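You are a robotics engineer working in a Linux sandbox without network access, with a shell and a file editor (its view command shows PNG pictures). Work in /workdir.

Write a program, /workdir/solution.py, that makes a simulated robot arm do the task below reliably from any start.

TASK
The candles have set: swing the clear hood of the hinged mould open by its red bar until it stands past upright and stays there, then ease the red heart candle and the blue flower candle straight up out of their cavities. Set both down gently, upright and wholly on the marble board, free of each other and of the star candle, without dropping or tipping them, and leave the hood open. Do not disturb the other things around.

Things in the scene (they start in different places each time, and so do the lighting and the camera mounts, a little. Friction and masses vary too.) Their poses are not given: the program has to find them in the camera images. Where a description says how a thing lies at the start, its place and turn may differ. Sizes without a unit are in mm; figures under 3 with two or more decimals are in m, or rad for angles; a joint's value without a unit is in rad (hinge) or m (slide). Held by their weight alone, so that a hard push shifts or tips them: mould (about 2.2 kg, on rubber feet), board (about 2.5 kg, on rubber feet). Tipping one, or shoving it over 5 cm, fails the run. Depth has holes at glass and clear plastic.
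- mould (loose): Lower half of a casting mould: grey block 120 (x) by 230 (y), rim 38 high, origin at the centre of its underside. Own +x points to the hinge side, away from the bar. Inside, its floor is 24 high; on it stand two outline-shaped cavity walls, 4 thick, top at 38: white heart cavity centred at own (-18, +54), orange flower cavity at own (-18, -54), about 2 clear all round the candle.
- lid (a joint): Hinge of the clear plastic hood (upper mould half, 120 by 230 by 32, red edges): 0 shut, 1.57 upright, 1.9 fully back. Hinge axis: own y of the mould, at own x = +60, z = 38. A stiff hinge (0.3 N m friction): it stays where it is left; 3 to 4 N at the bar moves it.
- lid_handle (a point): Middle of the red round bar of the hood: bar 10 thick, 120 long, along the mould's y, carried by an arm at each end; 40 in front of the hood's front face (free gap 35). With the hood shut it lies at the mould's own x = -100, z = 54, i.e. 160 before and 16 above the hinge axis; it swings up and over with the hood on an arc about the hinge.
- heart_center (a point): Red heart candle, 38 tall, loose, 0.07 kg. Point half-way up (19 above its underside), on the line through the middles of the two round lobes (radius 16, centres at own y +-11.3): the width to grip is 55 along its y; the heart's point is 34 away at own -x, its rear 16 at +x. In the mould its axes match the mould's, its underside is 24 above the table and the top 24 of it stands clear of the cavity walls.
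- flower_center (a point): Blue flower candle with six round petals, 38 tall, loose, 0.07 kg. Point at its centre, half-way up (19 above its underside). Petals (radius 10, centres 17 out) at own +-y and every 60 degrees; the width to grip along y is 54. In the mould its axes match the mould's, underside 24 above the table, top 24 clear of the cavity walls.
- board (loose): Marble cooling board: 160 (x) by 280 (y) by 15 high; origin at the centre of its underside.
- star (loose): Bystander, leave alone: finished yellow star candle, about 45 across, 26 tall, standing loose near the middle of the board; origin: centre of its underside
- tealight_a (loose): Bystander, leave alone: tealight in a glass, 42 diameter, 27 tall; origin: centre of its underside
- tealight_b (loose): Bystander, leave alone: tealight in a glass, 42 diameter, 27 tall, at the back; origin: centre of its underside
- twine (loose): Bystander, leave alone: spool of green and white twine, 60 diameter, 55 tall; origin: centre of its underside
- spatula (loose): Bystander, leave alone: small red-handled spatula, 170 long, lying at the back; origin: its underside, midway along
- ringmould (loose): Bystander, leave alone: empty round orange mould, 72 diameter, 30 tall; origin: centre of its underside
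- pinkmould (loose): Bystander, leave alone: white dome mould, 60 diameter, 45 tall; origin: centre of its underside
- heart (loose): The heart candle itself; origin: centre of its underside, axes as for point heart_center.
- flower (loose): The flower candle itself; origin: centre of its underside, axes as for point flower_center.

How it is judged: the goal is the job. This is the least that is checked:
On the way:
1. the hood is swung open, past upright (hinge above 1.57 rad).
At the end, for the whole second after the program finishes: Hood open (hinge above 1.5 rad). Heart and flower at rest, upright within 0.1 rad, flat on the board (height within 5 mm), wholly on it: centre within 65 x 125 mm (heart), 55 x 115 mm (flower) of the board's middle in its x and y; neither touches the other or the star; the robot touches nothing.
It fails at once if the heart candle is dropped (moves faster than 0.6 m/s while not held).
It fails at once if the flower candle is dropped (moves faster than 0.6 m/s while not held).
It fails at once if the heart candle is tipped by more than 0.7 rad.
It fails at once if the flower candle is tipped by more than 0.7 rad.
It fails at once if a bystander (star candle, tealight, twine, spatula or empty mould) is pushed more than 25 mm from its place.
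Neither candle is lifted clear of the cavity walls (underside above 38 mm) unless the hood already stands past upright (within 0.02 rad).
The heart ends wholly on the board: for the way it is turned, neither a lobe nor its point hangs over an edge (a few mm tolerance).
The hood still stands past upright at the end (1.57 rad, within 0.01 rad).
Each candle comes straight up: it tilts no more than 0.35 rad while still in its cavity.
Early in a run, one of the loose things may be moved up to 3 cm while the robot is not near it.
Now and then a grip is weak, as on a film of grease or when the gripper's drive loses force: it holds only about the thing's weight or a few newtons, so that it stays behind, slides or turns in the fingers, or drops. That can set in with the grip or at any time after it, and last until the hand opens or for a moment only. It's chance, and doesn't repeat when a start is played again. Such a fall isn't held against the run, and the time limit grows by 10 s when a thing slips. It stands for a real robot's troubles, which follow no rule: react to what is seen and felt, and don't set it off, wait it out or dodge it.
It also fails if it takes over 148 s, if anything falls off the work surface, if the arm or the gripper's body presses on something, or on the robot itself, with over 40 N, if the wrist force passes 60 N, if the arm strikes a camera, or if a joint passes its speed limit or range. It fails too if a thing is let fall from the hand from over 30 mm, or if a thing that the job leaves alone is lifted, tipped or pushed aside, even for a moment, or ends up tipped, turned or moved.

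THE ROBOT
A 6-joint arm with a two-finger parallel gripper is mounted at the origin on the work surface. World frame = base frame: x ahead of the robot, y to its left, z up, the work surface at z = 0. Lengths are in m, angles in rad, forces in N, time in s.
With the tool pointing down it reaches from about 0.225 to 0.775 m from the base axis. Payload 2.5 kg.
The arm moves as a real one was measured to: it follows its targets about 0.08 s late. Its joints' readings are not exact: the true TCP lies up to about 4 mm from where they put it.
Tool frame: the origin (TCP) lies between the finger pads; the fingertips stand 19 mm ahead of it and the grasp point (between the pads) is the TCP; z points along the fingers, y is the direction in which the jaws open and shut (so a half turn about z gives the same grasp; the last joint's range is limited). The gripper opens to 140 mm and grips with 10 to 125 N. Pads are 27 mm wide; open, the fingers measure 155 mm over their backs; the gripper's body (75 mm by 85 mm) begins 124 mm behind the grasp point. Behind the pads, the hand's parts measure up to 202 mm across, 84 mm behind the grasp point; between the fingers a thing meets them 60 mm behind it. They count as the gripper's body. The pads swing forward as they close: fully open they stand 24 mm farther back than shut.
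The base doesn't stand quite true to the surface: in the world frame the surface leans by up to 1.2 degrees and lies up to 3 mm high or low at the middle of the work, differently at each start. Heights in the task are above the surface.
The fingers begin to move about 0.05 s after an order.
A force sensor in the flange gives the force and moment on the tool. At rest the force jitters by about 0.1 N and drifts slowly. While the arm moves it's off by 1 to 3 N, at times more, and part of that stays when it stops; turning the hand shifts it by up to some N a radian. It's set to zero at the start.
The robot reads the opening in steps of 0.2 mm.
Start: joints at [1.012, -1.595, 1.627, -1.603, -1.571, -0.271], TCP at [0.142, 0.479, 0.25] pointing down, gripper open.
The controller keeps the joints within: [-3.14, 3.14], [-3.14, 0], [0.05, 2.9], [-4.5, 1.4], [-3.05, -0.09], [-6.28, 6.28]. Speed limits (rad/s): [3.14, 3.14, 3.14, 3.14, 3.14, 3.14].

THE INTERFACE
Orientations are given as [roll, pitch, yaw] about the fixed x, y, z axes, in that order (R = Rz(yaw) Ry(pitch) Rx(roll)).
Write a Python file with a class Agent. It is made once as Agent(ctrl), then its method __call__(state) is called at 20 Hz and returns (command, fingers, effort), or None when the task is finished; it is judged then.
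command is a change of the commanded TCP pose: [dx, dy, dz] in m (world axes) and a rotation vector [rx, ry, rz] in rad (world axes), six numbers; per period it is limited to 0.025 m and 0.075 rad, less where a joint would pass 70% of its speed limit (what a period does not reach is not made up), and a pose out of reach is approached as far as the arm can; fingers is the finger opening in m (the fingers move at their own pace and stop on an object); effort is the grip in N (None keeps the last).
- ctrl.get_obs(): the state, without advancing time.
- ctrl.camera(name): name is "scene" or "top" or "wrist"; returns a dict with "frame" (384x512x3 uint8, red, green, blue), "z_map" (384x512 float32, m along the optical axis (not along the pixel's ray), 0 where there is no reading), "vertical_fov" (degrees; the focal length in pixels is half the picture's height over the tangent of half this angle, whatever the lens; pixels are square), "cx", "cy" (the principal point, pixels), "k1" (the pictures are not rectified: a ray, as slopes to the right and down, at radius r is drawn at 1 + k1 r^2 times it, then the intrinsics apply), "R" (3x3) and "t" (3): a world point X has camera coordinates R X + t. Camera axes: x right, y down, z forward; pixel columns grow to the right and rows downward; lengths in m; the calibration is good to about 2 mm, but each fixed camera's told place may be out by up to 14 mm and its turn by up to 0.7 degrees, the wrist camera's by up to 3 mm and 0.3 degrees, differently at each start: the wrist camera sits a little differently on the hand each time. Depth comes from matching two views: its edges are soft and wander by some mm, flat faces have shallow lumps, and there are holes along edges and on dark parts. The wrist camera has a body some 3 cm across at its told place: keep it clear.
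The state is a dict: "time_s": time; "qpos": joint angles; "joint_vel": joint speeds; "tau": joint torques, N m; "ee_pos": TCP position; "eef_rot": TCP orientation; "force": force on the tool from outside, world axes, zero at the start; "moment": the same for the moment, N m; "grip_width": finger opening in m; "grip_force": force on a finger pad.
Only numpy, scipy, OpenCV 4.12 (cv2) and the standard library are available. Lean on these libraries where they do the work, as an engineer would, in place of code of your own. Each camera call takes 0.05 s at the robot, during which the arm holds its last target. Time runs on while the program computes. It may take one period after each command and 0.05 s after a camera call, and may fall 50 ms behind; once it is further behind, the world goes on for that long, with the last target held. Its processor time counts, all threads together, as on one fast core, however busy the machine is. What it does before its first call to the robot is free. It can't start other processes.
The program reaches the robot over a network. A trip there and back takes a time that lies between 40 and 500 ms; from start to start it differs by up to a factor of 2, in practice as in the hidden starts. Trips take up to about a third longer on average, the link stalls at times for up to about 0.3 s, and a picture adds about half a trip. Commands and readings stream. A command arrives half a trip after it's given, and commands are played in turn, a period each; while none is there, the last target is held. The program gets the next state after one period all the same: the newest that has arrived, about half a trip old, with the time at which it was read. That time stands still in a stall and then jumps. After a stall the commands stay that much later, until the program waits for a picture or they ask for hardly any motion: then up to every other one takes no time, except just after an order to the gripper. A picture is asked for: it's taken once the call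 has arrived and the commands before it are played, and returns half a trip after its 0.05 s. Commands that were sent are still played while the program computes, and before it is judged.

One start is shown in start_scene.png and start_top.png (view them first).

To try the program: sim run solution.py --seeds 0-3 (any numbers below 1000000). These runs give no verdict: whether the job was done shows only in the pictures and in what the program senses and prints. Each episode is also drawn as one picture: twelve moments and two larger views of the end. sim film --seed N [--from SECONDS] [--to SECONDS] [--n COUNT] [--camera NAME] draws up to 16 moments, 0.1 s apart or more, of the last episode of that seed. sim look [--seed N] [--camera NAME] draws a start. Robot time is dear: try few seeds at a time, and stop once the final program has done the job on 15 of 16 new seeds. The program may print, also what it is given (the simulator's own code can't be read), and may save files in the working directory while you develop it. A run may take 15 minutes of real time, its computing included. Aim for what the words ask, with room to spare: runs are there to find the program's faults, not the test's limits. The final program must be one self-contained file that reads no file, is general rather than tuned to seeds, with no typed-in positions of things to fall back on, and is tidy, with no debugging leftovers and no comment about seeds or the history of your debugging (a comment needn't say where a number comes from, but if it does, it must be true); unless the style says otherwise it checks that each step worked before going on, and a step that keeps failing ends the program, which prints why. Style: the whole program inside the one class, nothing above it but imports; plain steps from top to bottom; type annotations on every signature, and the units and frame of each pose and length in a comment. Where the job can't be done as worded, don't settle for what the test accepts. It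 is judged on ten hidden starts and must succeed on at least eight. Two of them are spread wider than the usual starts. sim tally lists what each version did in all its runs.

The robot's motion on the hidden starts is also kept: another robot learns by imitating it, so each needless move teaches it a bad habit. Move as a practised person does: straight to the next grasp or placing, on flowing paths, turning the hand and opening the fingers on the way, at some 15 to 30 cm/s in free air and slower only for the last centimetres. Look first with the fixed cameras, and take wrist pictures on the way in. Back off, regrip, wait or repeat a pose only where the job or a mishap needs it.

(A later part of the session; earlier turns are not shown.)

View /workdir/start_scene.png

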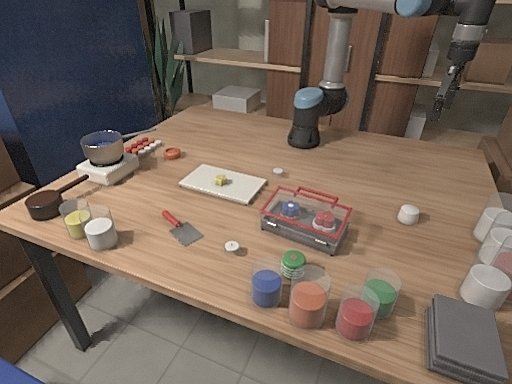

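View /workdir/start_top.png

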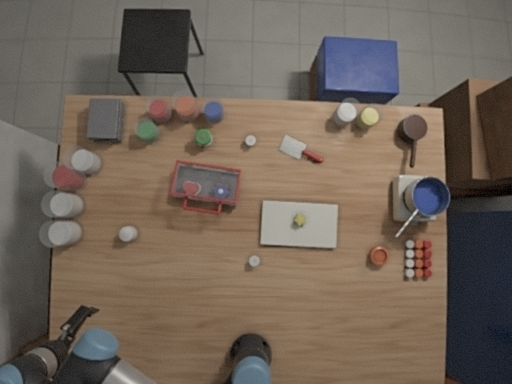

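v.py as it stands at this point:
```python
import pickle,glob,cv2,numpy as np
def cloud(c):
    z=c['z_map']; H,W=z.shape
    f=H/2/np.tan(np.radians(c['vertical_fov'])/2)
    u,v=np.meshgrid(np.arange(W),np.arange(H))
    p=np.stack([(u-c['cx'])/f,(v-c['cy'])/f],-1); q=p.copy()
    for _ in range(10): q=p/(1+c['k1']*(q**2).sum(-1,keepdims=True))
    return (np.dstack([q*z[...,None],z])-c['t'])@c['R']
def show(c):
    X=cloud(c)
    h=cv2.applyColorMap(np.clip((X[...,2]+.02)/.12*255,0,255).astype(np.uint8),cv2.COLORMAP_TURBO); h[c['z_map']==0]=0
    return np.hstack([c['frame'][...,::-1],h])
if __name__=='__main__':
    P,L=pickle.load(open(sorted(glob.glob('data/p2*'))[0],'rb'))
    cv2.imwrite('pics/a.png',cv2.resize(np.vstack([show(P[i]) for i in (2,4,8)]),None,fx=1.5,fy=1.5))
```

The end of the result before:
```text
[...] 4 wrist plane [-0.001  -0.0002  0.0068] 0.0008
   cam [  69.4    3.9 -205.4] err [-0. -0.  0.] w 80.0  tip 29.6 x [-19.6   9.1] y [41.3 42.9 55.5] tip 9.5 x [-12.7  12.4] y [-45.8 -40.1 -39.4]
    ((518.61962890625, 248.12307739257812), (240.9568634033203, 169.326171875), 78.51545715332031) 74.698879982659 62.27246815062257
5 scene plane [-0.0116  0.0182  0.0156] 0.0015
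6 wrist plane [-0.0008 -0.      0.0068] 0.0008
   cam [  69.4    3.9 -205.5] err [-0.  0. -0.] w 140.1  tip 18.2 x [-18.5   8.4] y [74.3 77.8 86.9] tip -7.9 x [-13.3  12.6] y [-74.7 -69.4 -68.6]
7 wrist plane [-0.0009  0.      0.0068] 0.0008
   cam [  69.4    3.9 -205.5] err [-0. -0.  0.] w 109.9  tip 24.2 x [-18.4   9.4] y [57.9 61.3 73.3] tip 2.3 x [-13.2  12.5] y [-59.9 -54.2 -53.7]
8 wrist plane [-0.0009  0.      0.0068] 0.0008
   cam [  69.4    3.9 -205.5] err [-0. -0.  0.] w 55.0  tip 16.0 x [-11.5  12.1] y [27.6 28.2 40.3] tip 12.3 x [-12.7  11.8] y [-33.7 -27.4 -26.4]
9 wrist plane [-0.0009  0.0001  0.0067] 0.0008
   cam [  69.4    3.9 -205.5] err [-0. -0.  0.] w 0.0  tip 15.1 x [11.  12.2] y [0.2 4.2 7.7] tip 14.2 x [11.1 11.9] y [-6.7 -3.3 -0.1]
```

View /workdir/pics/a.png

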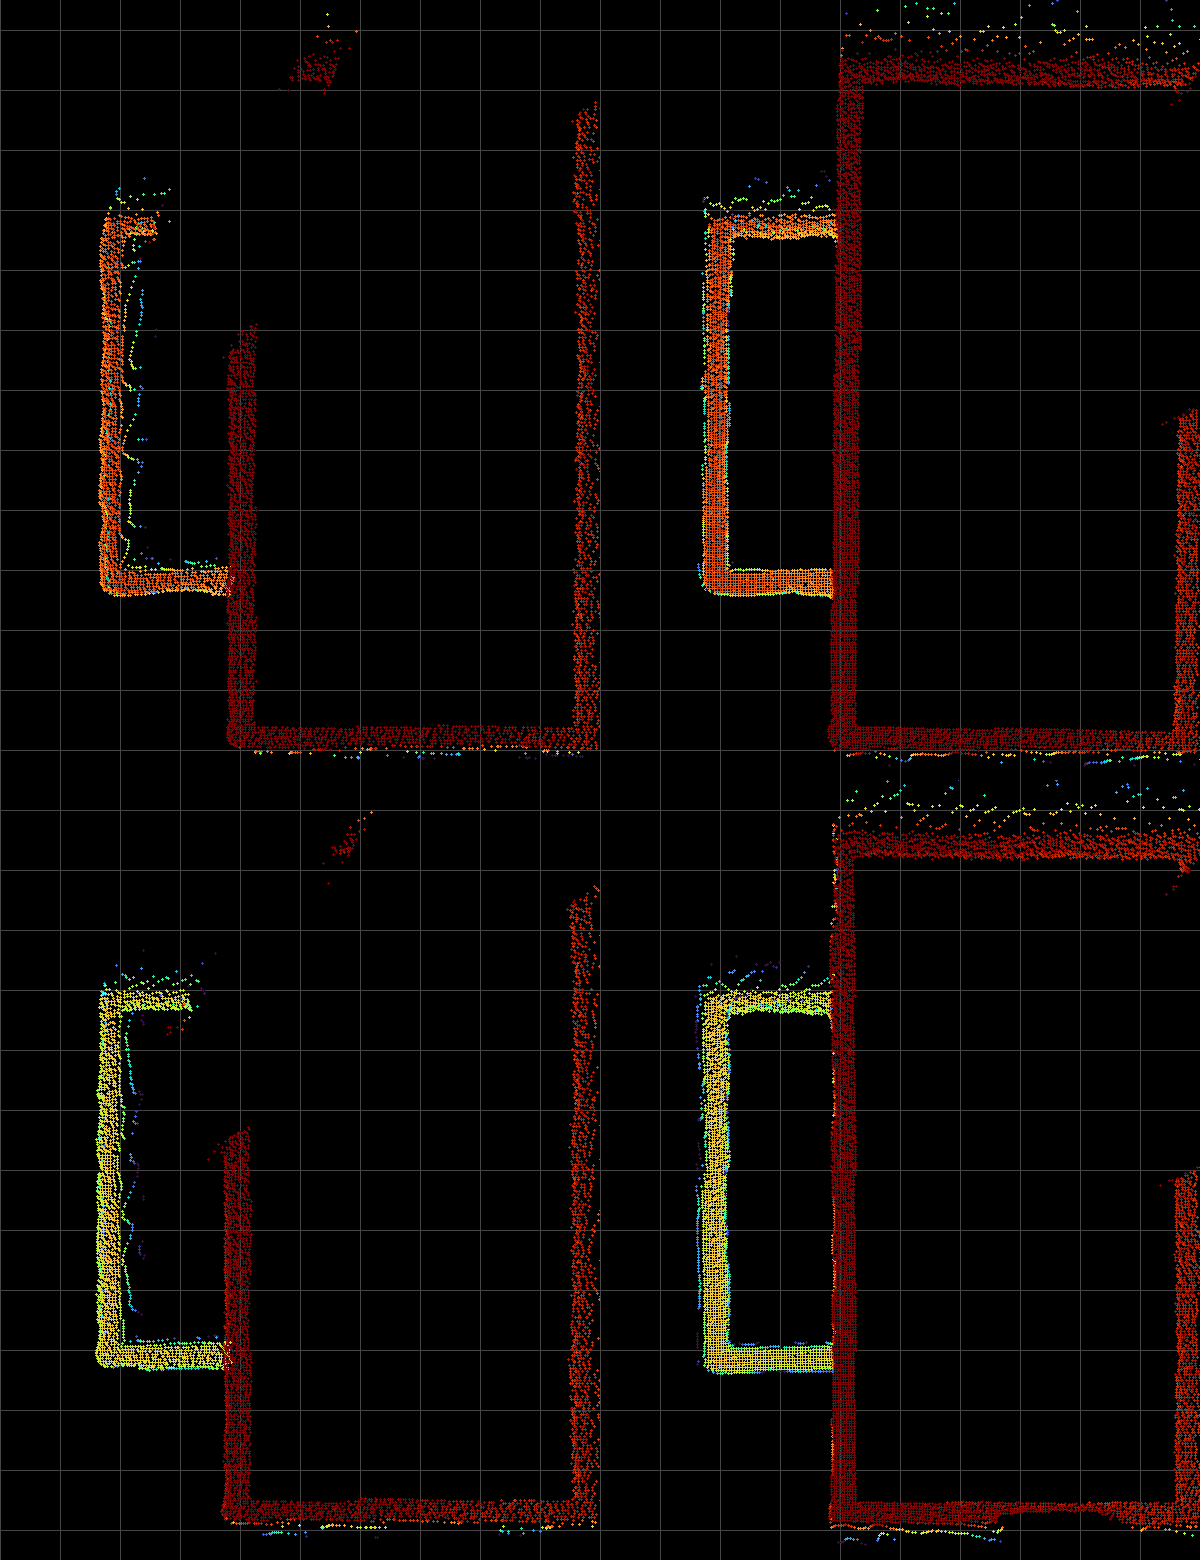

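```bash
cd /workdir; cat > solution.py <<'E'
from itertools import product
from types import SimpleNamespace
from typing import Any, Callable, Generator, Optional

import cv2
import numpy as np
from scipy.ndimage import convolve1d
from scipy.optimize import least_squares
from scipy.spatial.transform import Rotation


class Agent:
    """Opens the mould's hood and moves the heart and flower candles to the marble board.

    Lengths are in m, angles in rad, forces in N, times in s. A pose is a 4x4 matrix in the
    world frame unless a comment names another frame. The table frame of a picture is the
    world frame tipped onto the work surface as that picture sees it. A candle's pose has
    its origin on its top face, above the point between the lobes or petals.
    """

    Command = tuple[np.ndarray, float, float]
    Steps = Generator[Command, None, Any]
    Waypoint = tuple[np.ndarray, float]  # TCP pose, speed on the way to it (m/s)

    PERIOD = 0.05
    TRIES = 4
    FAST, BRISK, SLOW = 0.28, 0.16, 0.05  # m/s
    TURN_RATE = 1.2  # rad/s
    FORCE_LIMIT = 30.0

    # Mould frame, hood shut: the hinge, the bar's middle, the red lines (bar, arms, top edges).
    HINGE = np.array([0.060, 0.0, 0.038])
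    BAR = np.array([-0.100, 0.0, 0.054])
    RED_LINES = np.array([
        [[-0.100, -0.059, 0.054], [-0.100, 0.059, 0.054]],
        [[-0.100, -0.059, 0.054], [-0.060, -0.059, 0.054]],
        [[-0.100, 0.059, 0.054], [-0.060, 0.059, 0.054]],
        [[-0.057, -0.112, 0.068], [-0.057, 0.112, 0.068]],
        [[0.057, -0.112, 0.068], [0.057, 0.112, 0.068]],
        [[-0.057, -0.112, 0.068], [0.057, -0.112, 0.068]],
        [[-0.057, 0.112, 0.068], [0.057, 0.112, 0.068]]])
    RED_RADIUS = 0.004
    OPEN_ANGLE = 1.77
    # Mould frame: the candles' top faces in their cavities.
    CAVITY = {"heart": (-0.018, 0.054, 0.062), "flower": (-0.018, -0.054, 0.062)}
    # Candle frame: discs (x, y, radius) that reach the candle's outline.
    DISCS = {
        "heart": np.array([[0, 0.0113, 0.016], [0, -0.0113, 0.016], [-0.032, 0, 0.002]]),
        "flower": np.array([[0.017 * np.sin(a), 0.017 * np.cos(a), 0.010]
                            for a in np.arange(6) * np.pi / 3] + [[0, 0, 0.017]])}
    CANDLE_HEIGHT = 0.038
    BOARD_HALF = np.array([0.080, 0.140])
    BOARD_HEIGHT = 0.015
    STAR_RADIUS = 0.024

    BAR_OPENING, CANDLE_OPENING, RELEASE_OPENING = 0.032, 0.078, 0.072
    BAR_GRIP, CANDLE_GRIP = 15.0, 25.0
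    GRIP_DEPTH = 0.002  # TCP below a candle's top face
    TRAVEL_HEIGHT = 0.122  # TCP above the surface between mould and board

    def __init__(self, ctrl: Any) -> None:
        self.ctrl = ctrl
        self.state: dict = {}
        self.target = np.eye(4)  # commanded TCP pose
        self.fingers, self.effort = 0.14, self.BAR_GRIP
        self.camera_shift = 0.0  # error of the wrist camera's told place along tool y
        self.rays: dict[str, np.ndarray] = {}
        self.random = np.random.default_rng(0)
        self.mould, self.hood_angle = np.eye(4), 0.0
        self.board = np.eye(4)  # origin at the middle of its top face
        self.star = np.zeros(2)  # board frame
        self.tall_things = np.zeros((0, 3))  # world points that the hand's linkage could meet
        self.placed: dict[str, np.ndarray] = {}  # poses of the candles on the board
        self.steps = self.job()

    def __call__(self, state: dict) -> Optional[Command]:
        self.state = state
        try:
            return next(self.steps, None)
        except RuntimeError as reason:
            print(f"Stopped: {reason}")
            return None

    # ------------------------------------------------------------------ the job

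    def job(self) -> Steps:
        self.target = self.measured_pose()
        self.survey()
        yield from self.open_hood()
        for name in self.CAVITY:
            yield from self.move_candle(name, self.mould @ self.frame(self.CAVITY[name]))
        yield from self.check_result()
        print("Done: the hood is open and both candles stand on the board.")

    def survey(self) -> None:
        """Find the mould, the board, the star and the tall clutter from above."""
        for _ in range(self.TRIES):
            view = self.look("top")
            if self.spot_mould(view) and self.spot_board(view):
                tall = view.points[view.valid & (view.height > 0.085) & (view.height < 0.3)]
                self.tall_things = self.apply(view.table, tall)
                return
        raise RuntimeError("the mould and the board were not found from above")

    def open_hood(self) -> Steps:
        """Take the bar and lead it along its arc; the round bar turns between the pads."""
        reach = np.hypot(*self.apply(self.mould, self.HINGE)[:2])
        lean = float(np.clip(2.0 * (reach - 0.55), 0.15, 0.45))  # leaning out adds reach
        for _ in range(self.TRIES):
            self.fingers = self.BAR_OPENING
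            above = self.backed_off(self.bar_grasp(self.hood_angle, lean), 0.085)
            yield from self.follow([(above, self.FAST)])
            if not self.fit_hood(self.look("wrist")):
                print("The hood was not recognised; looking again.")
                self.spot_mould(self.look("top"))
                continue

            grasp = self.bar_grasp(self.hood_angle, lean)
            gripped = yield from self.grip(grasp, 0.045, 0.010, self.BAR_GRIP)
            if gripped:
                angles = np.linspace(self.hood_angle, self.OPEN_ANGLE, 24)[1:]
                arc = [(self.bar_grasp(angle, lean), min(self.SLOW * (1 + i), self.BRISK))
                       for i, angle in enumerate(angles)]
                gripped = yield from self.follow(arc, lambda: not self.holds(0.010))
                bar = self.apply(np.linalg.inv(self.mould), self.state["ee_pos"]) - self.HINGE
                self.hood_angle = max(np.arctan2(bar[2], -bar[0]) - 0.25, 0.0)
            held_to_the_end = yield from self.release(self.BAR_OPENING, 0.010)
            if gripped and held_to_the_end:
                self.hood_angle = self.OPEN_ANGLE
                return
            print("The bar was not held; taking it again.")
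            yield from self.follow([(self.backed_off(self.target, 0.04), self.BRISK)])
        raise RuntimeError("the hood could not be swung open")

    def move_candle(self, name: str, expected: np.ndarray) -> Steps:
        """Bring a candle that is expected near the given pose to the board."""
        self.placed.pop(name, None)
        for attempt in range(self.TRIES):
            candle, view = yield from self.go_and_find(name, expected)
            if attempt > 0 and self.fit_board(view) and self.stands_well(name, candle):
                self.placed[name] = candle
                return

            grasp = self.candle_grasp(name, candle, view)
            expected = candle
            if not (yield from self.grip(grasp, 0.035, 0.0545, self.CANDLE_GRIP)):
                print(f"The {name} was not gripped; taking it again.")
                continue

            in_hand = np.linalg.inv(grasp) @ candle
            if (yield from self.carry(name, in_hand)) and (yield from self.set_down(name, in_hand)):
                return
            print(f"The {name} slipped; looking for it.")
            expected = self.measured_pose() @ in_hand
        raise RuntimeError(f"the {name} could not be brought to the board")

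    def go_and_find(self, name: str, expected: np.ndarray) -> Steps:
        """Bring the open hand over the expected pose; return the candle's pose and the picture."""
        for height in self.TRAVEL_HEIGHT + np.array([0.0, 0.06, 0.12]):
            if self.fingers == 0.0:
                yield from self.release(self.CANDLE_OPENING, 0.0545)
            above = self.hand_over(expected, height)
            yield from self.follow(self.route(above), opening=self.CANDLE_OPENING)
            view = self.look("wrist")
            candle = self.find_candle(view, name, expected[:3, 3], reach=height + 0.02)
            if candle is not None:
                return candle, view
        raise RuntimeError(f"the {name} is not to be seen standing upright")

    def carry(self, name: str, in_hand: np.ndarray) -> Steps:
        """Lift the candle straight out and take it over its place; in_hand is in the tool frame."""
        place = self.choose_place(name, in_hand)
        above = self.at_height(place @ np.linalg.inv(in_hand), self.TRAVEL_HEIGHT)
        lift = [(self.backed_off(self.target, 0.016), self.SLOW)]
        return (yield from self.follow(lift + self.route(above), lambda: not self.holds(0.0545)))

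    def set_down(self, name: str, in_hand: np.ndarray) -> Steps:
        """Look at the board and at how the candle is held, lower it until it stands, let go."""
        view = self.look("wrist")
        candle = self.find_candle(view, name, self.target[:3, 3], reach=0.04)
        if not self.holds(0.0545):
            return False
        if candle is not None:
            in_hand = np.linalg.inv(self.measured_pose()) @ candle
        if not self.fit_board(view):
            raise RuntimeError("the board is not where it was seen from above")

        place = self.choose_place(name, in_hand)
        landing = place @ np.linalg.inv(in_hand)
        free = self.state["force"][2]

        def touches() -> bool:
            return self.state["force"][2] - free > 3.0

        def ended() -> bool:
            return touches() or not self.holds(0.0545)

        yield from self.follow([(self.raised(landing, 0.035), self.BRISK),
                                (self.raised(landing, 0.012), self.BRISK),
                                (self.raised(landing, 0.002), self.SLOW),
                                (self.raised(landing, -0.0005), 0.015)], ended)
        for _ in range(8):
            yield from self.wait(lambda: ended() or self.arrived(), 1.2)
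            if ended():
                break
            yield from self.follow([(self.raised(self.target, -0.0015), 0.015)], ended)
        else:
            raise RuntimeError(f"the {name} never met the board")
        if not (yield from self.release(self.RELEASE_OPENING, 0.0545)):
            return False
        self.placed[name] = place
        return True

    def check_result(self) -> Steps:
        """Rise clear, see that both candles stand well, and put right one that does not."""
        for _ in range(self.TRIES):
            yield from self.follow([(self.at_height(self.target, 0.17), self.BRISK)])
            view = self.look("wrist")
            self.fit_board(view)
            for name, expected in list(self.placed.items()):
                candle = self.find_candle(view, name, expected[:3, 3], reach=0.06)
                if candle is None:
                    candle, view = yield from self.go_and_find(name, expected)
                    self.fit_board(view)
                if not self.stands_well(name, candle):
                    print(f"The {name} does not stand well; moving it.")
                    yield from self.move_candle(name, candle)
                    break
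            else:
                return
        raise RuntimeError("the candles do not stay well placed on the board")

    # ------------------------------------------------------------------ where the hand goes

    def hood_pose(self, angle: float) -> np.ndarray:
        """The hood's motion from shut to the given hinge angle, in the mould frame."""
        return self.frame(self.HINGE, pitch=angle) @ self.frame(-self.HINGE)

    def bar_grasp(self, angle: float, lean: float) -> np.ndarray:
        """TCP pose on the bar at a hinge angle, the fingers leaning toward the hinge side."""
        bar = self.apply(self.hood_pose(angle), self.BAR)
        return self.mould @ self.frame(bar, pitch=-lean) @ self.frame(roll=np.pi, yaw=np.pi / 2)

    def candle_grasp(self, name: str, candle: np.ndarray, view: SimpleNamespace) -> np.ndarray:
        """TCP pose across two lobes or petals, with room for the fingers and the least turn."""
        around = self.apply(view.table, view.points[view.valid & (view.height < 0.075)][::3])

        def cost(grasp: np.ndarray) -> float:
            x, y, z = self.apply(np.linalg.inv(grasp), around).T  # tool frame
            in_the_way = (abs(x) < 0.016) & (abs(abs(y) - 0.042) < 0.009) & (z < 0.016)
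            return self.turn_between(self.target, grasp) + 0.1 * in_the_way.sum()

        yaws = np.linspace(0, 2 * np.pi, 2 if name == "heart" else 6, endpoint=False)
        return min((candle @ self.frame((0, 0, -self.GRIP_DEPTH), roll=np.pi, yaw=yaw)
                    for yaw in yaws), key=cost)

    def hand_over(self, pose: np.ndarray, height: float) -> np.ndarray:
        """TCP pose at a height over the given pose: jaws along the hinge, camera off the hood."""
        x, y, _ = self.apply(np.linalg.inv(self.mould), pose[:3, 3])
        return self.mould @ self.frame((x, y, height), roll=np.pi, yaw=np.pi)

    def route(self, goal: np.ndarray) -> list[Waypoint]:
        """Waypoints up to travel height and on to the goal, round the front of the open hood."""
        to_mould = np.linalg.inv(self.mould)
        height = (to_mould @ self.target)[2, 3]
        clear = self.target
        if height < self.TRAVEL_HEIGHT - 0.005:
            clear = self.at_height(self.target, self.TRAVEL_HEIGHT)
        start, end = (to_mould @ clear)[:3, 3], (to_mould @ goal)[:3, 3]  # mould frame
        if start[0] > 0.06 and abs(start[1]) < 0.06 and height > 0.16:  # still on the bar
            clear = self.backed_off(self.target, 0.04)
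            over = self.mould @ self.frame((0.03, end[1] / 2, height + 0.03))
            over[:3, :3] = self.blend(clear, goal, 0.5)[:3, :3]
            return [(clear, self.BRISK), (over, self.FAST), (goal, self.FAST)]

        waypoints = [(clear, self.BRISK)]
        for side in np.array([-0.19, 0.19]) * np.sign(end[1] - start[1]):
            if min(start[1], end[1]) < side < max(start[1], end[1]):
                share = (side - start[1]) / (end[1] - start[1])
                corner = to_mould @ self.blend(clear, goal, share)
                corner[0, 3] = min(corner[0, 3], 0.0)
                waypoints.append((self.mould @ corner, self.FAST))
        return waypoints + [(goal, self.FAST)]

    def choose_place(self, name: str, in_hand: np.ndarray) -> np.ndarray:
        """Candle pose on the board with room to the edges and for the hand.

        The first candle takes the end far from the mould, so that none passes over another.
        """
        to_board = np.linalg.inv(self.board)
        end = np.sign((to_board @ self.mould)[1, 3])
        if self.placed:
            end = -np.sign((to_board @ next(iter(self.placed.values())))[1, 3])
        else:
            end = -end
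        hood = self.apply(self.mould @ self.hood_pose(self.hood_angle),
                          np.linspace(*self.RED_LINES.swapaxes(0, 1), 8).reshape(-1, 3))
        tall = self.apply(to_board, np.vstack([self.tall_things[::4], hood]))[:, :2]  # board frame
        tall = tall[(abs(tall) < self.BOARD_HALF + 0.12).all(axis=1)]
        spots = np.array(list(product(np.arange(-0.04, 0.041, 0.005),
                                      end * np.arange(0.05, 0.111, 0.005))))  # board frame
        usual = self.yaw(to_board @ self.hand_over(self.board, 0.0) @ in_hand)
        hand_turn = self.yaw(self.frame(roll=np.pi) @ np.linalg.inv(in_hand @ self.frame(roll=np.pi)))

        options = []
        for turn in (0.0, -0.4, 0.4, -0.8, 0.8, -1.2, 1.2):
            turned = self.frame(yaw=usual + turn)
            hand = (turned @ np.linalg.inv(in_hand))[:2, :2]
            room = self.edge_margin(name, spots, usual + turn)
            for centre, radius in self.neighbours(name):
                seen = (centre - spots) @ hand
                room = np.minimum(room, self.box_distance(seen, (0.014, 0.046)) - radius)
                room = np.minimum(room, np.linalg.norm(seen, axis=1) - 0.034 - radius)
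            if len(tall):
                seen = (tall[None] - spots[:, None]) @ hand
                room = np.minimum(room, self.box_distance(seen, (0.035, 0.095)).min(axis=1))
            score = (np.minimum(room, 0.02) - 0.006 * abs(turn)
                     - 0.02 * np.hypot(spots[:, 0], abs(spots[:, 1]) - 0.09))
            best = score.argmax()
            options.append((score[best], room[best], spots[best], usual + turn))
        _, room, spot, yaw = max(options, key=lambda option: option[0])
        if room < 0.003:
            raise RuntimeError(f"there is no room for the {name} on the board")
        return self.board @ self.frame((*spot, self.CANDLE_HEIGHT), yaw=yaw)

    def neighbours(self, name: str) -> list[tuple[np.ndarray, float]]:
        """Centres (board frame) and radii of the other things on the board."""
        to_board = np.linalg.inv(self.board)
        return [(self.star, self.STAR_RADIUS)] + [
            ((to_board @ pose)[:2, 3], 0.034) for other, pose in self.placed.items() if other != name]

    def edge_margin(self, name: str, spots: np.ndarray, yaw: float) -> np.ndarray:
        """How far inside the board's edges a candle stays at each spot (board frame)."""
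        discs = self.DISCS[name]
        centres = spots[:, None] + discs[:, :2] @ self.frame(yaw=yaw)[:2, :2].T
        return (self.BOARD_HALF - abs(centres) - discs[:, 2:]).min(axis=(1, 2))

    def stands_well(self, name: str, candle: np.ndarray) -> bool:
        """Whether a candle is upright, flat and wholly on the board, and free of the others."""
        pose = np.linalg.inv(self.board) @ candle  # board frame
        spot = pose[:2, 3]
        return bool(pose[2, 2] > np.cos(0.08) and abs(pose[2, 3] - self.CANDLE_HEIGHT) < 0.004
                    and self.edge_margin(name, spot[None], self.yaw(pose))[0] > 0.005
                    and (abs(spot) < self.BOARD_HALF - 0.029).all()
                    and all(self.outline_distance(name, self.to_local(centre, (*spot, self.yaw(pose))))
                            > radius + 0.004 for centre, radius in self.neighbours(name)))

    # ------------------------------------------------------------------ moving and gripping

    def follow(self, waypoints: list[Waypoint], stop: Callable[[], bool] = lambda: False,
               opening: Optional[float] = None) -> Steps:
        """Flow through the waypoints; return False if stop() or a hard push cut the move short.

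        The fingers go to the given opening once the first waypoint is passed.
        """
        start = self.target
        poses, times = [start], [0.0]
        for pose, speed in waypoints:
            distance = np.linalg.norm(pose[:3, 3] - poses[-1][:3, 3])
            turn = self.turn_between(poses[-1], pose)
            times.append(times[-1] + max(distance / speed, turn / self.TURN_RATE, 1e-6))
            poses.append(pose)
        knots = np.array([self.difference(start, pose) for pose in poses])
        clock = np.arange(-5, np.ceil(times[-1] / self.PERIOD) + 5) * self.PERIOD
        path = np.column_stack([np.interp(clock, times, column) for column in knots.T])
        window = np.hanning(11)
        path = convolve1d(path, window / window.sum(), axis=0, mode="nearest")

        step = np.zeros(6)
        resting = self.state["force"]
        for time, offset in zip(clock[2:], path[2:]):
            pushed = np.linalg.norm(self.state["force"] - resting) > self.FORCE_LIMIT
            if stop() or pushed:
                if np.linalg.norm(step[:3]) > self.SLOW * self.PERIOD and not pushed:
                    for share in (0.7, 0.4, 0.15):
                        yield self.command(share * step)
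                return False
            if opening is not None and time >= times[1]:
                self.fingers = opening
            step = self.difference(self.target, self.shifted(start, offset))
            yield self.command(step)
        return True

    def command(self, step: np.ndarray) -> Command:
        """Book a change of the TCP pose (shift and rotation vector, world axes) and issue it."""
        self.target = self.shifted(self.target, step)
        return step, self.fingers, self.effort

    def wait(self, until: Callable[[], bool], limit: float) -> Steps:
        """Hold still until the condition is met; return False if the time limit comes first."""
        for _ in range(round(limit / self.PERIOD)):
            if until():
                return True
            yield self.command(np.zeros(6))
        return until()

    def grip(self, grasp: np.ndarray, run_in: float, width: float, effort: float) -> Steps:
        """Line up, go in along the fingers and close; return whether a thing that wide is held."""
        if not (yield from self.follow([(self.backed_off(grasp, run_in), self.BRISK),
                                        (self.backed_off(grasp, 0.012), self.BRISK),
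                                        (grasp, self.SLOW)])):
            return False
        self.fingers, self.effort = 0.0, effort
        yield from self.wait(lambda: self.state["grip_width"] < width + 0.004
                             and (self.state["grip_force"] > 0.5 * effort or not self.holds(width)), 1.6)
        return abs(self.state["grip_width"] - width) < 0.005

    def release(self, opening: float, width: float) -> Steps:
        """Open the fingers; return whether a thing that wide was in them until they opened."""
        self.fingers = opening
        held = True
        for _ in range(round(3.0 / self.PERIOD)):
            held = held and self.holds(width)
            if self.state["grip_width"] > width + 0.007:
                return held
            yield self.command(np.zeros(6))
        raise RuntimeError("the fingers do not open")

    def holds(self, width: float) -> bool:
        return self.state["grip_width"] > min(0.8 * width, width - 0.005)

    def arrived(self) -> bool:
        return bool(np.linalg.norm(self.state["ee_pos"] - self.target[:3, 3]) < 0.0002)

    def measured_pose(self) -> np.ndarray:
        return self.frame(self.state["ee_pos"], *self.state["eef_rot"])

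    # ------------------------------------------------------------------ seeing

    def look(self, camera: str) -> SimpleNamespace:
        """Take a picture: per pixel a point in the table frame and colour classes."""
        shot = self.ctrl.camera(camera)
        self.state = self.ctrl.get_obs()
        if np.linalg.norm(self.state["ee_pos"] - self.target[:3, 3]) > 0.008:
            self.target = self.measured_pose()  # the arm did not reach its target
        depth = shot["z_map"]
        if camera not in self.rays:
            self.rays[camera] = self.pixel_rays(shot)
        eye = -shot["R"].T @ shot["t"]
        directions = self.rays[camera] @ shot["R"]
        points = eye + directions * depth[..., None]
        valid = depth > 0
        if camera == "wrist":
            shift = self.correct_wrist_camera(points[valid & (depth < 0.23)])
            eye, points = eye + shift, points + shift
            square = np.ones((3, 3))
            nearest = cv2.erode(np.where(valid, depth, np.float32(9)), square)
            valid &= cv2.dilate(depth, square) - nearest < 0.012  # drop the smear along edges

        low = points[::4, ::4][valid[::4, ::4]]
        table = self.fit_plane(low[abs(low[:, 2]) < 0.05], 0.003, lowest=True)
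        table = table @ self.frame((*np.linalg.inv(table)[:2, 3], 0.0))
        to_table = np.linalg.inv(table)
        points = self.apply(to_table, points)
        r, g, b = cv2.split(cv2.blur(shot["frame"], (2, 2)).astype(np.float32))
        light = np.maximum(r + g + b, 40)
        return SimpleNamespace(
            table=table, eye=self.apply(to_table, eye), directions=directions @ table[:3, :3],
            points=points, height=points[..., 2], valid=valid, hole=depth == 0,
            red=np.minimum(r - g, r - 2 * g + b) > 0.08 * light,
            blue=b - np.maximum(r, g) > 0.05 * light,
            yellow=np.minimum(r, g) - b > 0.08 * light)

    @staticmethod
    def pixel_rays(shot: dict) -> np.ndarray:
        """Each pixel's ray in the camera frame, scaled to unit depth."""
        rows, columns = shot["z_map"].shape
        focal = rows / 2 / np.tan(np.radians(shot["vertical_fov"]) / 2)
        matrix = np.array([[focal, 0, shot["cx"]], [0, focal, shot["cy"]], [0, 0, 1]])
        pixels = np.dstack(np.meshgrid(np.arange(columns), np.arange(rows))).astype(float)
        slopes = cv2.undistortPoints(pixels.reshape(-1, 1, 2), matrix, np.array([shot["k1"], 0, 0, 0]))
        return np.dstack([slopes.reshape(rows, columns, 2), np.ones((rows, columns))])

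    def correct_wrist_camera(self, near: np.ndarray) -> np.ndarray:
        """World shift that centres the two pads, as the wrist camera sees them, on the TCP."""
        hand = self.measured_pose()
        x, y, z = self.apply(np.linalg.inv(hand), near).T  # tool frame
        half = self.state["grip_width"] / 2
        pads = [y[(abs(x) < 0.010) & (abs(z + 0.015) < 0.018) & (abs(y - side) < 0.006)]
                for side in (-half, half)]
        if self.fingers > 0 and min(map(len, pads)) > 30:
            self.camera_shift = (np.median(pads[0]) + np.median(pads[1])) / 2
        return -self.camera_shift * hand[:3, 1]

    def fit_plane(self, points: np.ndarray, tolerance: float, lowest: bool = False) -> np.ndarray:
        """Pose, z up, of the plane holding most of the points, or of the one they rest on."""
        if len(points) < 50:
            raise RuntimeError("a picture shows too little of the work surface")
        points = self.sample(points, 1500)
        a, b, c = points[self.random.integers(len(points), size=(3, 80))]
        normals = np.cross(b - a, c - a)
        normals /= np.copysign(np.linalg.norm(normals, axis=1) + 1e-12, normals[:, 2])[:, None]
        above = points @ normals.T - (a * normals).sum(axis=1)
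        votes = (abs(above) < tolerance).sum(axis=0) - 3 * lowest * (above < -2 * tolerance).sum(axis=0)
        above = above[:, np.where(normals[:, 2] > 0.7, votes, -np.inf).argmax()]
        for _ in range(3):
            face = points[abs(above) < tolerance]
            centre = face.mean(axis=0)
            normal = np.linalg.eigh((face - centre).T @ (face - centre))[1][:, 0]
            above = (points - centre) @ normal
        pose = self.frame(centre)
        pose[:3, :3] = Rotation.align_vectors(np.copysign(1, normal[2]) * normal, [0, 0, 1])[0].as_matrix()
        return pose

    def find_rectangle(self, view: SimpleNamespace, mask: np.ndarray, height: float,
                       size: tuple[float, float]) -> Optional[np.ndarray]:
        """Pose of the patch that best matches a level rectangle (x by y) at the given height."""
        mask = cv2.morphologyEx(mask.astype(np.uint8), cv2.MORPH_OPEN, np.ones((3, 3)))
        best, least = None, 0.07
        for contour in cv2.findContours(mask, cv2.RETR_EXTERNAL, cv2.CHAIN_APPROX_NONE)[0]:
            directions = view.directions[contour[:, 0, 1], contour[:, 0, 0]]
            outline = self.meet_plane(view.eye, directions, height).astype(np.float32)
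            centre, sides, degrees = cv2.minAreaRect(outline)
            unfilled = 1 - cv2.contourArea(outline) / max(np.prod(sides), 1e-9)
            misfit = abs(np.sort(sides) - size).sum() + 0.1 * unfilled
            if misfit < least:
                yaw = np.radians(degrees + 90 * (sides[0] > sides[1]))
                best, least = view.table @ self.frame((*centre, 0.0), yaw=yaw), misfit
        return best

    def spot_mould(self, view: SimpleNamespace) -> bool:
        """Find the mould by the hole that its clear hood leaves in the depth, and its red lines."""
        pose = self.find_rectangle(view, view.hole, 0.07, (0.115, 0.225))
        if pose is None:
            return False
        red = self.apply(np.linalg.inv(pose) @ view.table, view.points[view.valid & view.red])
        bar = red[(abs(abs(red[:, 0]) - 0.095) < 0.02) & (abs(red[:, 1]) < 0.07) & (red[:, 2] > 0.035)]
        if len(bar) < 10:
            return False
        self.mould = pose @ self.frame(yaw=np.pi * (np.median(bar[:, 0]) > 0))
        return True

    def fit_hood(self, view: SimpleNamespace) -> bool:
        """Refine the mould's pose and the hinge angle by fitting the hood's red lines."""
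        guess = np.linalg.inv(view.table) @ self.mould  # table frame
        red = view.points[view.valid & view.red & (view.height > 0.04)]
        red = red[np.linalg.norm(red[:, :2] - guess[:2, 3], axis=1) < 0.19]
        if len(red) < 300:
            return False

        def misfit(values: np.ndarray, points: np.ndarray) -> np.ndarray:
            x, y, yaw, angle = values
            hood = self.frame((x, y, 0.0), yaw=yaw) @ self.hood_pose(angle)
            return self.red_line_distance((points - hood[:3, 3]) @ hood[:3, :3])

        few, many = self.sample(red, 80), self.sample(red, 600)
        start = np.array([*guess[:2, 3], self.yaw(guess), self.hood_angle])
        shifts = np.arange(-0.045, 0.046, 0.015)
        starts = [start + (x, y, 0, 0) for x, y in product(shifts, shifts)]
        starts += [np.r_[start[:3], angle] for angle in np.arange(0, 1.9, 0.08)]
        starts.sort(key=lambda values: np.minimum(misfit(values, few), 0.015).sum())
        fits = [least_squares(misfit, values, loss="cauchy", f_scale=0.004, args=(few,),
                              x_scale=(1, 1, 8, 8), max_nfev=15) for values in starts[:3]]
        fit = least_squares(misfit, min(fits, key=lambda f: f.cost).x, loss="cauchy", f_scale=0.0015,
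                            args=(many,), x_scale=(1, 1, 8, 8), max_nfev=20)
        if (abs(fit.fun) < 0.003).mean() < 0.7:
            return False
        self.mould = view.table @ self.frame((*fit.x[:2], 0.0), yaw=fit.x[2])
        self.hood_angle = fit.x[3]
        return True

    def red_line_distance(self, points: np.ndarray) -> np.ndarray:
        """Distance of points (frame of the shut hood) from the surface of its red parts."""
        nearest = np.clip(points[:, None], self.RED_LINES[:, 0], self.RED_LINES[:, 1])
        return np.linalg.norm(points[:, None] - nearest, axis=2).min(axis=1) - self.RED_RADIUS

    def spot_board(self, view: SimpleNamespace) -> bool:
        """Find the board as a low plateau of its size."""
        height = cv2.medianBlur(np.where(view.valid, view.height, 0).astype(np.float32), 3)
        plateau = (height > self.BOARD_HEIGHT / 2) & (height < 0.024)
        pose = self.find_rectangle(view, plateau, self.BOARD_HEIGHT, 2 * self.BOARD_HALF)
        if pose is None:
            return False
        self.board = pose @ self.frame((0, 0, self.BOARD_HEIGHT))
        return self.fit_board(view)

    def fit_board(self, view: SimpleNamespace) -> bool:
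        """Refine the board's pose and the star's place on it."""
        guess = np.linalg.inv(view.table) @ self.board  # table frame
        start = np.array([*guess[:2, 3], self.yaw(guess)])
        points, directions = view.points[view.valid][::3], view.directions[view.valid][::3]
        off_board = self.box_distance(self.to_local(points[:, :2], start), self.BOARD_HALF)
        top = points[(abs(points[:, 2] - self.BOARD_HEIGHT) < 0.004) & (off_board < 0.05)]
        beside = directions[(points[:, 2] < 0.005) & (off_board < 0.06)]
        if min(len(top), len(beside)) < 300:
            return False
        values, wrong = self.fit_outline(
            lambda p: self.box_distance(p, self.BOARD_HALF), self.sample(top[:, :2], 2000),
            self.meet_plane(view.eye, self.sample(beside, 2000), self.BOARD_HEIGHT), [start], 0.002)
        if wrong > 0.06:
            return False
        self.board = view.table @ self.frame((*values[:2], np.median(top[:, 2])), yaw=values[2])
        star = view.points[view.valid & view.yellow & (abs(view.height - 0.039) < 0.007)]
        star = self.to_local(star[:, :2], values)
        star = star[(abs(star) < self.BOARD_HALF).all(axis=1)]
        if len(star) > 30:
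            self.star = np.percentile(star, (3, 97), axis=0).mean(axis=0)
        return True

    def find_candle(self, view: SimpleNamespace, name: str, near: np.ndarray,
                    reach: float) -> Optional[np.ndarray]:
        """Pose of the candle whose top face is seen within reach of a world point, if any."""
        near = self.apply(np.linalg.inv(view.table), near)
        mask = (view.red if name == "heart" else view.blue) & view.valid & (view.height > 0.025)
        count, labels, stats, _ = cv2.connectedComponentsWithStats(mask.astype(np.uint8))
        patches = [view.points[labels == i] for i in range(1, count) if stats[i, cv2.CC_STAT_AREA] > 250]
        patches.sort(key=lambda patch: np.linalg.norm(patch.mean(axis=0) - near))
        for patch in patches:
            if np.linalg.norm(patch.mean(axis=0)[:2] - near[:2]) > reach:
                continue
            face = self.fit_plane(patch, 0.0015)  # table frame
            if face[2, 2] > np.cos(0.07):
                face[:3, :3] = np.eye(3)  # within the depth's lumps of level
            to_face = np.linalg.inv(face)
            top = self.apply(to_face, patch)
            top = top[abs(top[:, 2]) < 0.0025, :2]
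            below = view.valid & (view.points @ to_face[2, :3] + to_face[2, 3] < -0.004)
            beside = self.meet_plane(self.apply(to_face, view.eye), view.directions[below] @ face[:3, :3], 0.0)
            beside = beside[np.linalg.norm(beside, axis=1) < 0.042]
            if len(top) < 200 or cv2.contourArea(cv2.convexHull(top.astype(np.float32))) < 0.0011:
                continue
            yaws = np.arange(0, 2 * np.pi if name == "heart" else np.pi / 3, 0.2)
            behind = 0.004 if name == "heart" else 0.0  # origin from the middle of the face
            starts = [np.array([behind * np.cos(yaw), behind * np.sin(yaw), yaw]) for yaw in yaws]
            values, wrong = self.fit_outline(lambda p: self.outline_distance(name, p),
                                             self.sample(top, 900), self.sample(beside, 1200), starts, 0.001)
            if wrong < 0.04:
                return view.table @ face @ self.frame((*values[:2], 0.0), yaw=values[2])
        return None

    def fit_outline(self, distance: Callable[[np.ndarray], np.ndarray], inside: np.ndarray,
                    outside: np.ndarray, starts: list[np.ndarray], blur: float) -> tuple[np.ndarray, float]:
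        """Lay a flat shape (x, y, yaw) over the inside points and off the outside ones.

        Also returns the share of points left on the wrong side by more than the blur length.
        """
        points = np.vstack([inside, outside])
        sign = np.r_[np.ones(len(inside)), -np.ones(len(outside))]

        def misfit(values: np.ndarray) -> np.ndarray:
            return np.logaddexp(0, sign * distance(self.to_local(points, values)) / blur)

        start = min(starts, key=lambda values: misfit(values).sum())
        fit = least_squares(misfit, start, loss="soft_l1", x_scale=(1, 1, 20), ftol=1e-4, max_nfev=30)
        return fit.x, float((fit.fun > np.logaddexp(0, 1)).mean())

    def outline_distance(self, name: str, points: np.ndarray) -> np.ndarray:
        """Signed distance of points (candle frame, x and y) from a candle's outline."""
        discs = self.DISCS[name]
        distance = (np.linalg.norm(points[..., None, :] - discs[:, :2], axis=-1) - discs[:, 2]).min(axis=-1)
        if name == "heart":  # a square on its corner joins the lobes and the point
            square = self.to_local(points, (-0.0113, 0.0, np.pi / 4))
            distance = np.minimum(distance, self.box_distance(square, (0.016, 0.016)))
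        return distance

    def sample(self, points: np.ndarray, count: int) -> np.ndarray:
        """At most count of the points, evenly spread through the list."""
        return points[np.linspace(0, len(points) - 1, min(count, len(points))).astype(int)]

    # ------------------------------------------------------------------ geometry

    @staticmethod
    def frame(position: Any = (0.0, 0.0, 0.0), roll: float = 0.0, pitch: float = 0.0,
              yaw: float = 0.0) -> np.ndarray:
        pose = np.eye(4)
        pose[:3, :3] = Rotation.from_euler("xyz", (roll, pitch, yaw)).as_matrix()
        pose[:3, 3] = position
        return pose

    @staticmethod
    def apply(pose: np.ndarray, points: np.ndarray) -> np.ndarray:
        return points @ pose[:3, :3].T + pose[:3, 3]

    @staticmethod
    def yaw(pose: np.ndarray) -> float:
        return float(np.arctan2(pose[1, 0], pose[0, 0]))

    @staticmethod
    def to_local(points: np.ndarray, flat_pose: Any) -> np.ndarray:
        """Points (x, y) in the frame of a flat pose (x, y, yaw)."""
        x, y, yaw = flat_pose
        return (points - (x, y)) @ np.array([[np.cos(yaw), -np.sin(yaw)], [np.sin(yaw), np.cos(yaw)]])

    @staticmethod
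    def box_distance(points: np.ndarray, half: Any) -> np.ndarray:
        """Signed distance of points (x, y) from a rectangle about the origin."""
        x, y = abs(points[..., 0]) - half[0], abs(points[..., 1]) - half[1]
        return np.hypot(np.maximum(x, 0), np.maximum(y, 0)) + np.minimum(np.maximum(x, y), 0)

    @staticmethod
    def meet_plane(eye: np.ndarray, directions: np.ndarray, height: float) -> np.ndarray:
        """Where (x, y) rays from the eye cross the plane z = height, all in one frame."""
        return eye[:2] + directions[:, :2] * (height - eye[2]) / directions[:, 2:]

    @staticmethod
    def difference(start: np.ndarray, end: np.ndarray) -> np.ndarray:
        """Shift and rotation vector (world axes) from one pose to another."""
        turn = Rotation.from_matrix(end[:3, :3] @ start[:3, :3].T)
        return np.r_[end[:3, 3] - start[:3, 3], turn.as_rotvec()]

    @staticmethod
    def shifted(pose: np.ndarray, change: np.ndarray) -> np.ndarray:
        """The pose after a shift and a rotation vector (world axes)."""
        result = pose.copy()
        result[:3, 3] += change[:3]
        result[:3, :3] = Rotation.from_rotvec(change[3:]).as_matrix() @ pose[:3, :3]
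        return result

    def blend(self, start: np.ndarray, end: np.ndarray, share: float) -> np.ndarray:
        return self.shifted(start, share * self.difference(start, end))

    def turn_between(self, start: np.ndarray, end: np.ndarray) -> float:
        return float(np.linalg.norm(self.difference(start, end)[3:]))

    def backed_off(self, pose: np.ndarray, distance: float) -> np.ndarray:
        """A TCP pose drawn back along its fingers."""
        return pose @ self.frame((0.0, 0.0, -distance))

    def raised(self, pose: np.ndarray, distance: float) -> np.ndarray:
        """A pose moved up, square to the work surface."""
        return self.frame(distance * self.mould[:3, 2]) @ pose

    def at_height(self, pose: np.ndarray, height: float) -> np.ndarray:
        """A pose moved up or down to a height above the work surface."""
        return self.raised(pose, height - (np.linalg.inv(self.mould) @ pose)[2, 3])
E
sed -i '/hand_turn = /d' solution.py
cat > off.py <<'E'
from v import *
import time,importlib,solution
from scipy.spatial.transform import Rotation as Rot
np.set_printoptions(precision=4,suppress=True,linewidth=150)
class C:
    def camera(s,n): return s.c
    def get_obs(s): return s.c['st']
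for f in sorted(glob.glob('data/p2*')):
    P,L=pickle.load(open(f,'rb')); c=C(); a=solution.Agent(c)
    c.c=P[0]; t=time.time(); a.survey(); print('survey',time.time()-t,a.mould[:3,3],a.yaw(a.mould),a.board[:3,3],a.yaw(a.board),a.star,len(a.tall_things))
    T=a.tall_things; T=T[(T[:,0]>.25)&(T[:,1]<0)&(T[:,1]>-.5)]; print(T[np.argsort(-T[:,1])][:60:6])
    for i in (2,3,4,6,7,8):
        c.c=P[i]; t=time.time(); v=a.look('wrist'); t1=time.time(); ok=a.fit_hood(v); print(i,ok,round(t1-t,3),round(time.time()-t1,3),a.mould[:3,3],round(a.yaw(a.mould),4),round(a.hood_angle,4),'shift',round(a.camera_shift*1000,2))
        H=np.linalg.inv(a.mould@a.hood_pose(a.hood_angle))@v.table
        q=a.apply(H,v.points[v.valid&v.red&(v.height>.04)])*1000
        f=lambda m:np.median(q[m],0).round(1) if m.sum() else None
        print('    bar',f((q[:,0]<-92)&(abs(q[:,1])<50))[[0,2]],'front',f((abs(q[:,0]+57)<8)&(abs(q[:,1])<100)&(q[:,2]>63))[[0,2]],'back',f((abs(q[:,0]-57)<8)&(abs(q[:,1])<100))[[0,2]],'sides',[f((abs(q[:,0])<45)&(q[:,1]*s>100)) for s in(1,-1)])
E
OMP_NUM_THREADS=1 python3 off.py
```

```text
survey 0.07137179374694824 [ 0.6117 -0.1854 -0.0039] 0.19636750261557392 [0.4137 0.272  0.019 ] 3.0972435282858783 [0.0087 0.0057] 2867
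[[ 0.4379 -0.4517  0.1465]
 [ 0.4366 -0.4599  0.1201]
 [ 0.44   -0.4674  0.1273]
 [ 0.4495 -0.4747  0.112 ]
 [ 0.4532 -0.479   0.1264]
 [ 0.4668 -0.4829  0.1346]
 [ 0.4734 -0.4887  0.1303]
 [ 0.4767 -0.4943  0.1339]]
2 True 0.032 0.046 [ 0.614  -0.2064 -0.0018] 0.1952 0.078 shift -2.21
    bar [-101.7   57.3] front [-58.5  71.4] back [56.1 72.2] sides [array([ -2.6, 111.1,  72.2]), array([ -32.5, -110.4,   71.3])]
3 True 0.023 0.044 [ 0.614  -0.2063 -0.0019] 0.1953 0.0792 shift -2.22
    bar [-101.9   57.1] front [-58.7  71.3] back [56.  72.3] sides [array([ -3.4, 111.2,  72.1]), array([ -33.2, -109.7,   71.7])]
4 True 0.011 0.037 [ 0.6161 -0.2056  0.0005] 0.196 0.0794 shift -2.02
    bar [-99.8  57. ] front [-57.7  71.4] back [56.6 72.4] sides [array([ -4.9, 110.4,  72.1]), array([  -1.4, -110.2,   71.7])]
6 True 0.011 0.033 [ 0.616  -0.2057  0.0003] 0.1943 0.0806 shift -2.3
    bar [-99.7  56.8] front [-57.7  71.5] back [56.5 72.6] sides [array([ -4. , 110.9,  72.1]), array([ -16.4, -109.8,   71.7])]
7 True 0.011 0.029 [ 0.616  -0.2057  0.0004] 0.1941 0.0797 shift -2.04
    bar [-99.6  57. ] front [-57.7  71.5] back [56.5 72.5] sides [array([ -3.2, 110.6,  72. ]), array([  -8.1, -110.1,   71.7])]
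8 True 0.011 0.038 [ 0.616  -0.2053  0.0004] 0.195 0.0797 shift -2.36
    bar [-99.6  57. ] front [-57.7  71.5] back [56.5 72.5] sides [array([-28.7, 110.1,  72.1]), array([   3.1, -110.3,   71.8])]
survey 0.05839252471923828 [0.5471 0.2544 0.0114] -0.20896023540427436 [ 0.4572 -0.1887  0.0207] 0.11217486819836316 [ 0.0003 -0.0056] 2697
[[ 0.4462 -0.4669  0.1537]
 [ 0.4487 -0.479   0.142 ]
 [ 0.4507 -0.4861  0.1105]
 [ 0.4683 -0.4918  0.1457]
 [ 0.478  -0.4966  0.1435]]
2 True 0.033 0.05 [0.5318 0.2477 0.0057] -0.2067 0.0861 shift 0.34
    bar [-101.6   50.9] front [-58.   66.1] back [56.3 72.3] sides [array([ -1.7, 109.8,  69.4]), array([ -20.1, -110.9,   68.1])]
3 True 0.01 0.055 [0.5312 0.2477 0.0057] -0.2048 0.0859 shift 0.43
    bar [-101.1   51. ] front [-57.6  66.2] back [56.8 72.4] sides [array([ -1.7, 109.9,  69.4]), array([ -19.5, -110.2,   68.2])]
4 True 0.012 0.055 [0.5345 0.2478 0.0068] -0.2023 0.0922 shift 0.67
    bar [-98.5  49. ] front [-57.3  65.5] back [56.2 72.4] sides [array([-14.4, 109.5,  69. ]), array([  -0.3, -110.5,   68.6])]
6 True 0.011 0.035 [0.536  0.2471 0.0068] -0.2022 0.0414 shift 0.63
    bar [-99.4  57.1] front [-57.5  71.4] back [56.4 72.5] sides [array([ -7.4, 111.9,  72.2]), array([  -9.6, -110.2,   71.4])]
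7 True 0.01 0.038 [0.5361 0.2471 0.0068] -0.2007 0.0401 shift 0.75
    bar [-99.6  57.2] front [-57.5  71.5] back [56.4 72.4] sides [array([ -6. , 111.3,  72. ]), array([  -3.6, -110.4,   71.6])]
8 True 0.01 0.039 [0.5362 0.248  0.0067] -0.1977 0.0401 shift 0.49
    bar [-99.5  57.2] front [-57.4  71.6] back [56.5 72.6] sides [array([-23.1, 110.3,  72.1]), array([   0.3, -110.8,   71.8])]
```

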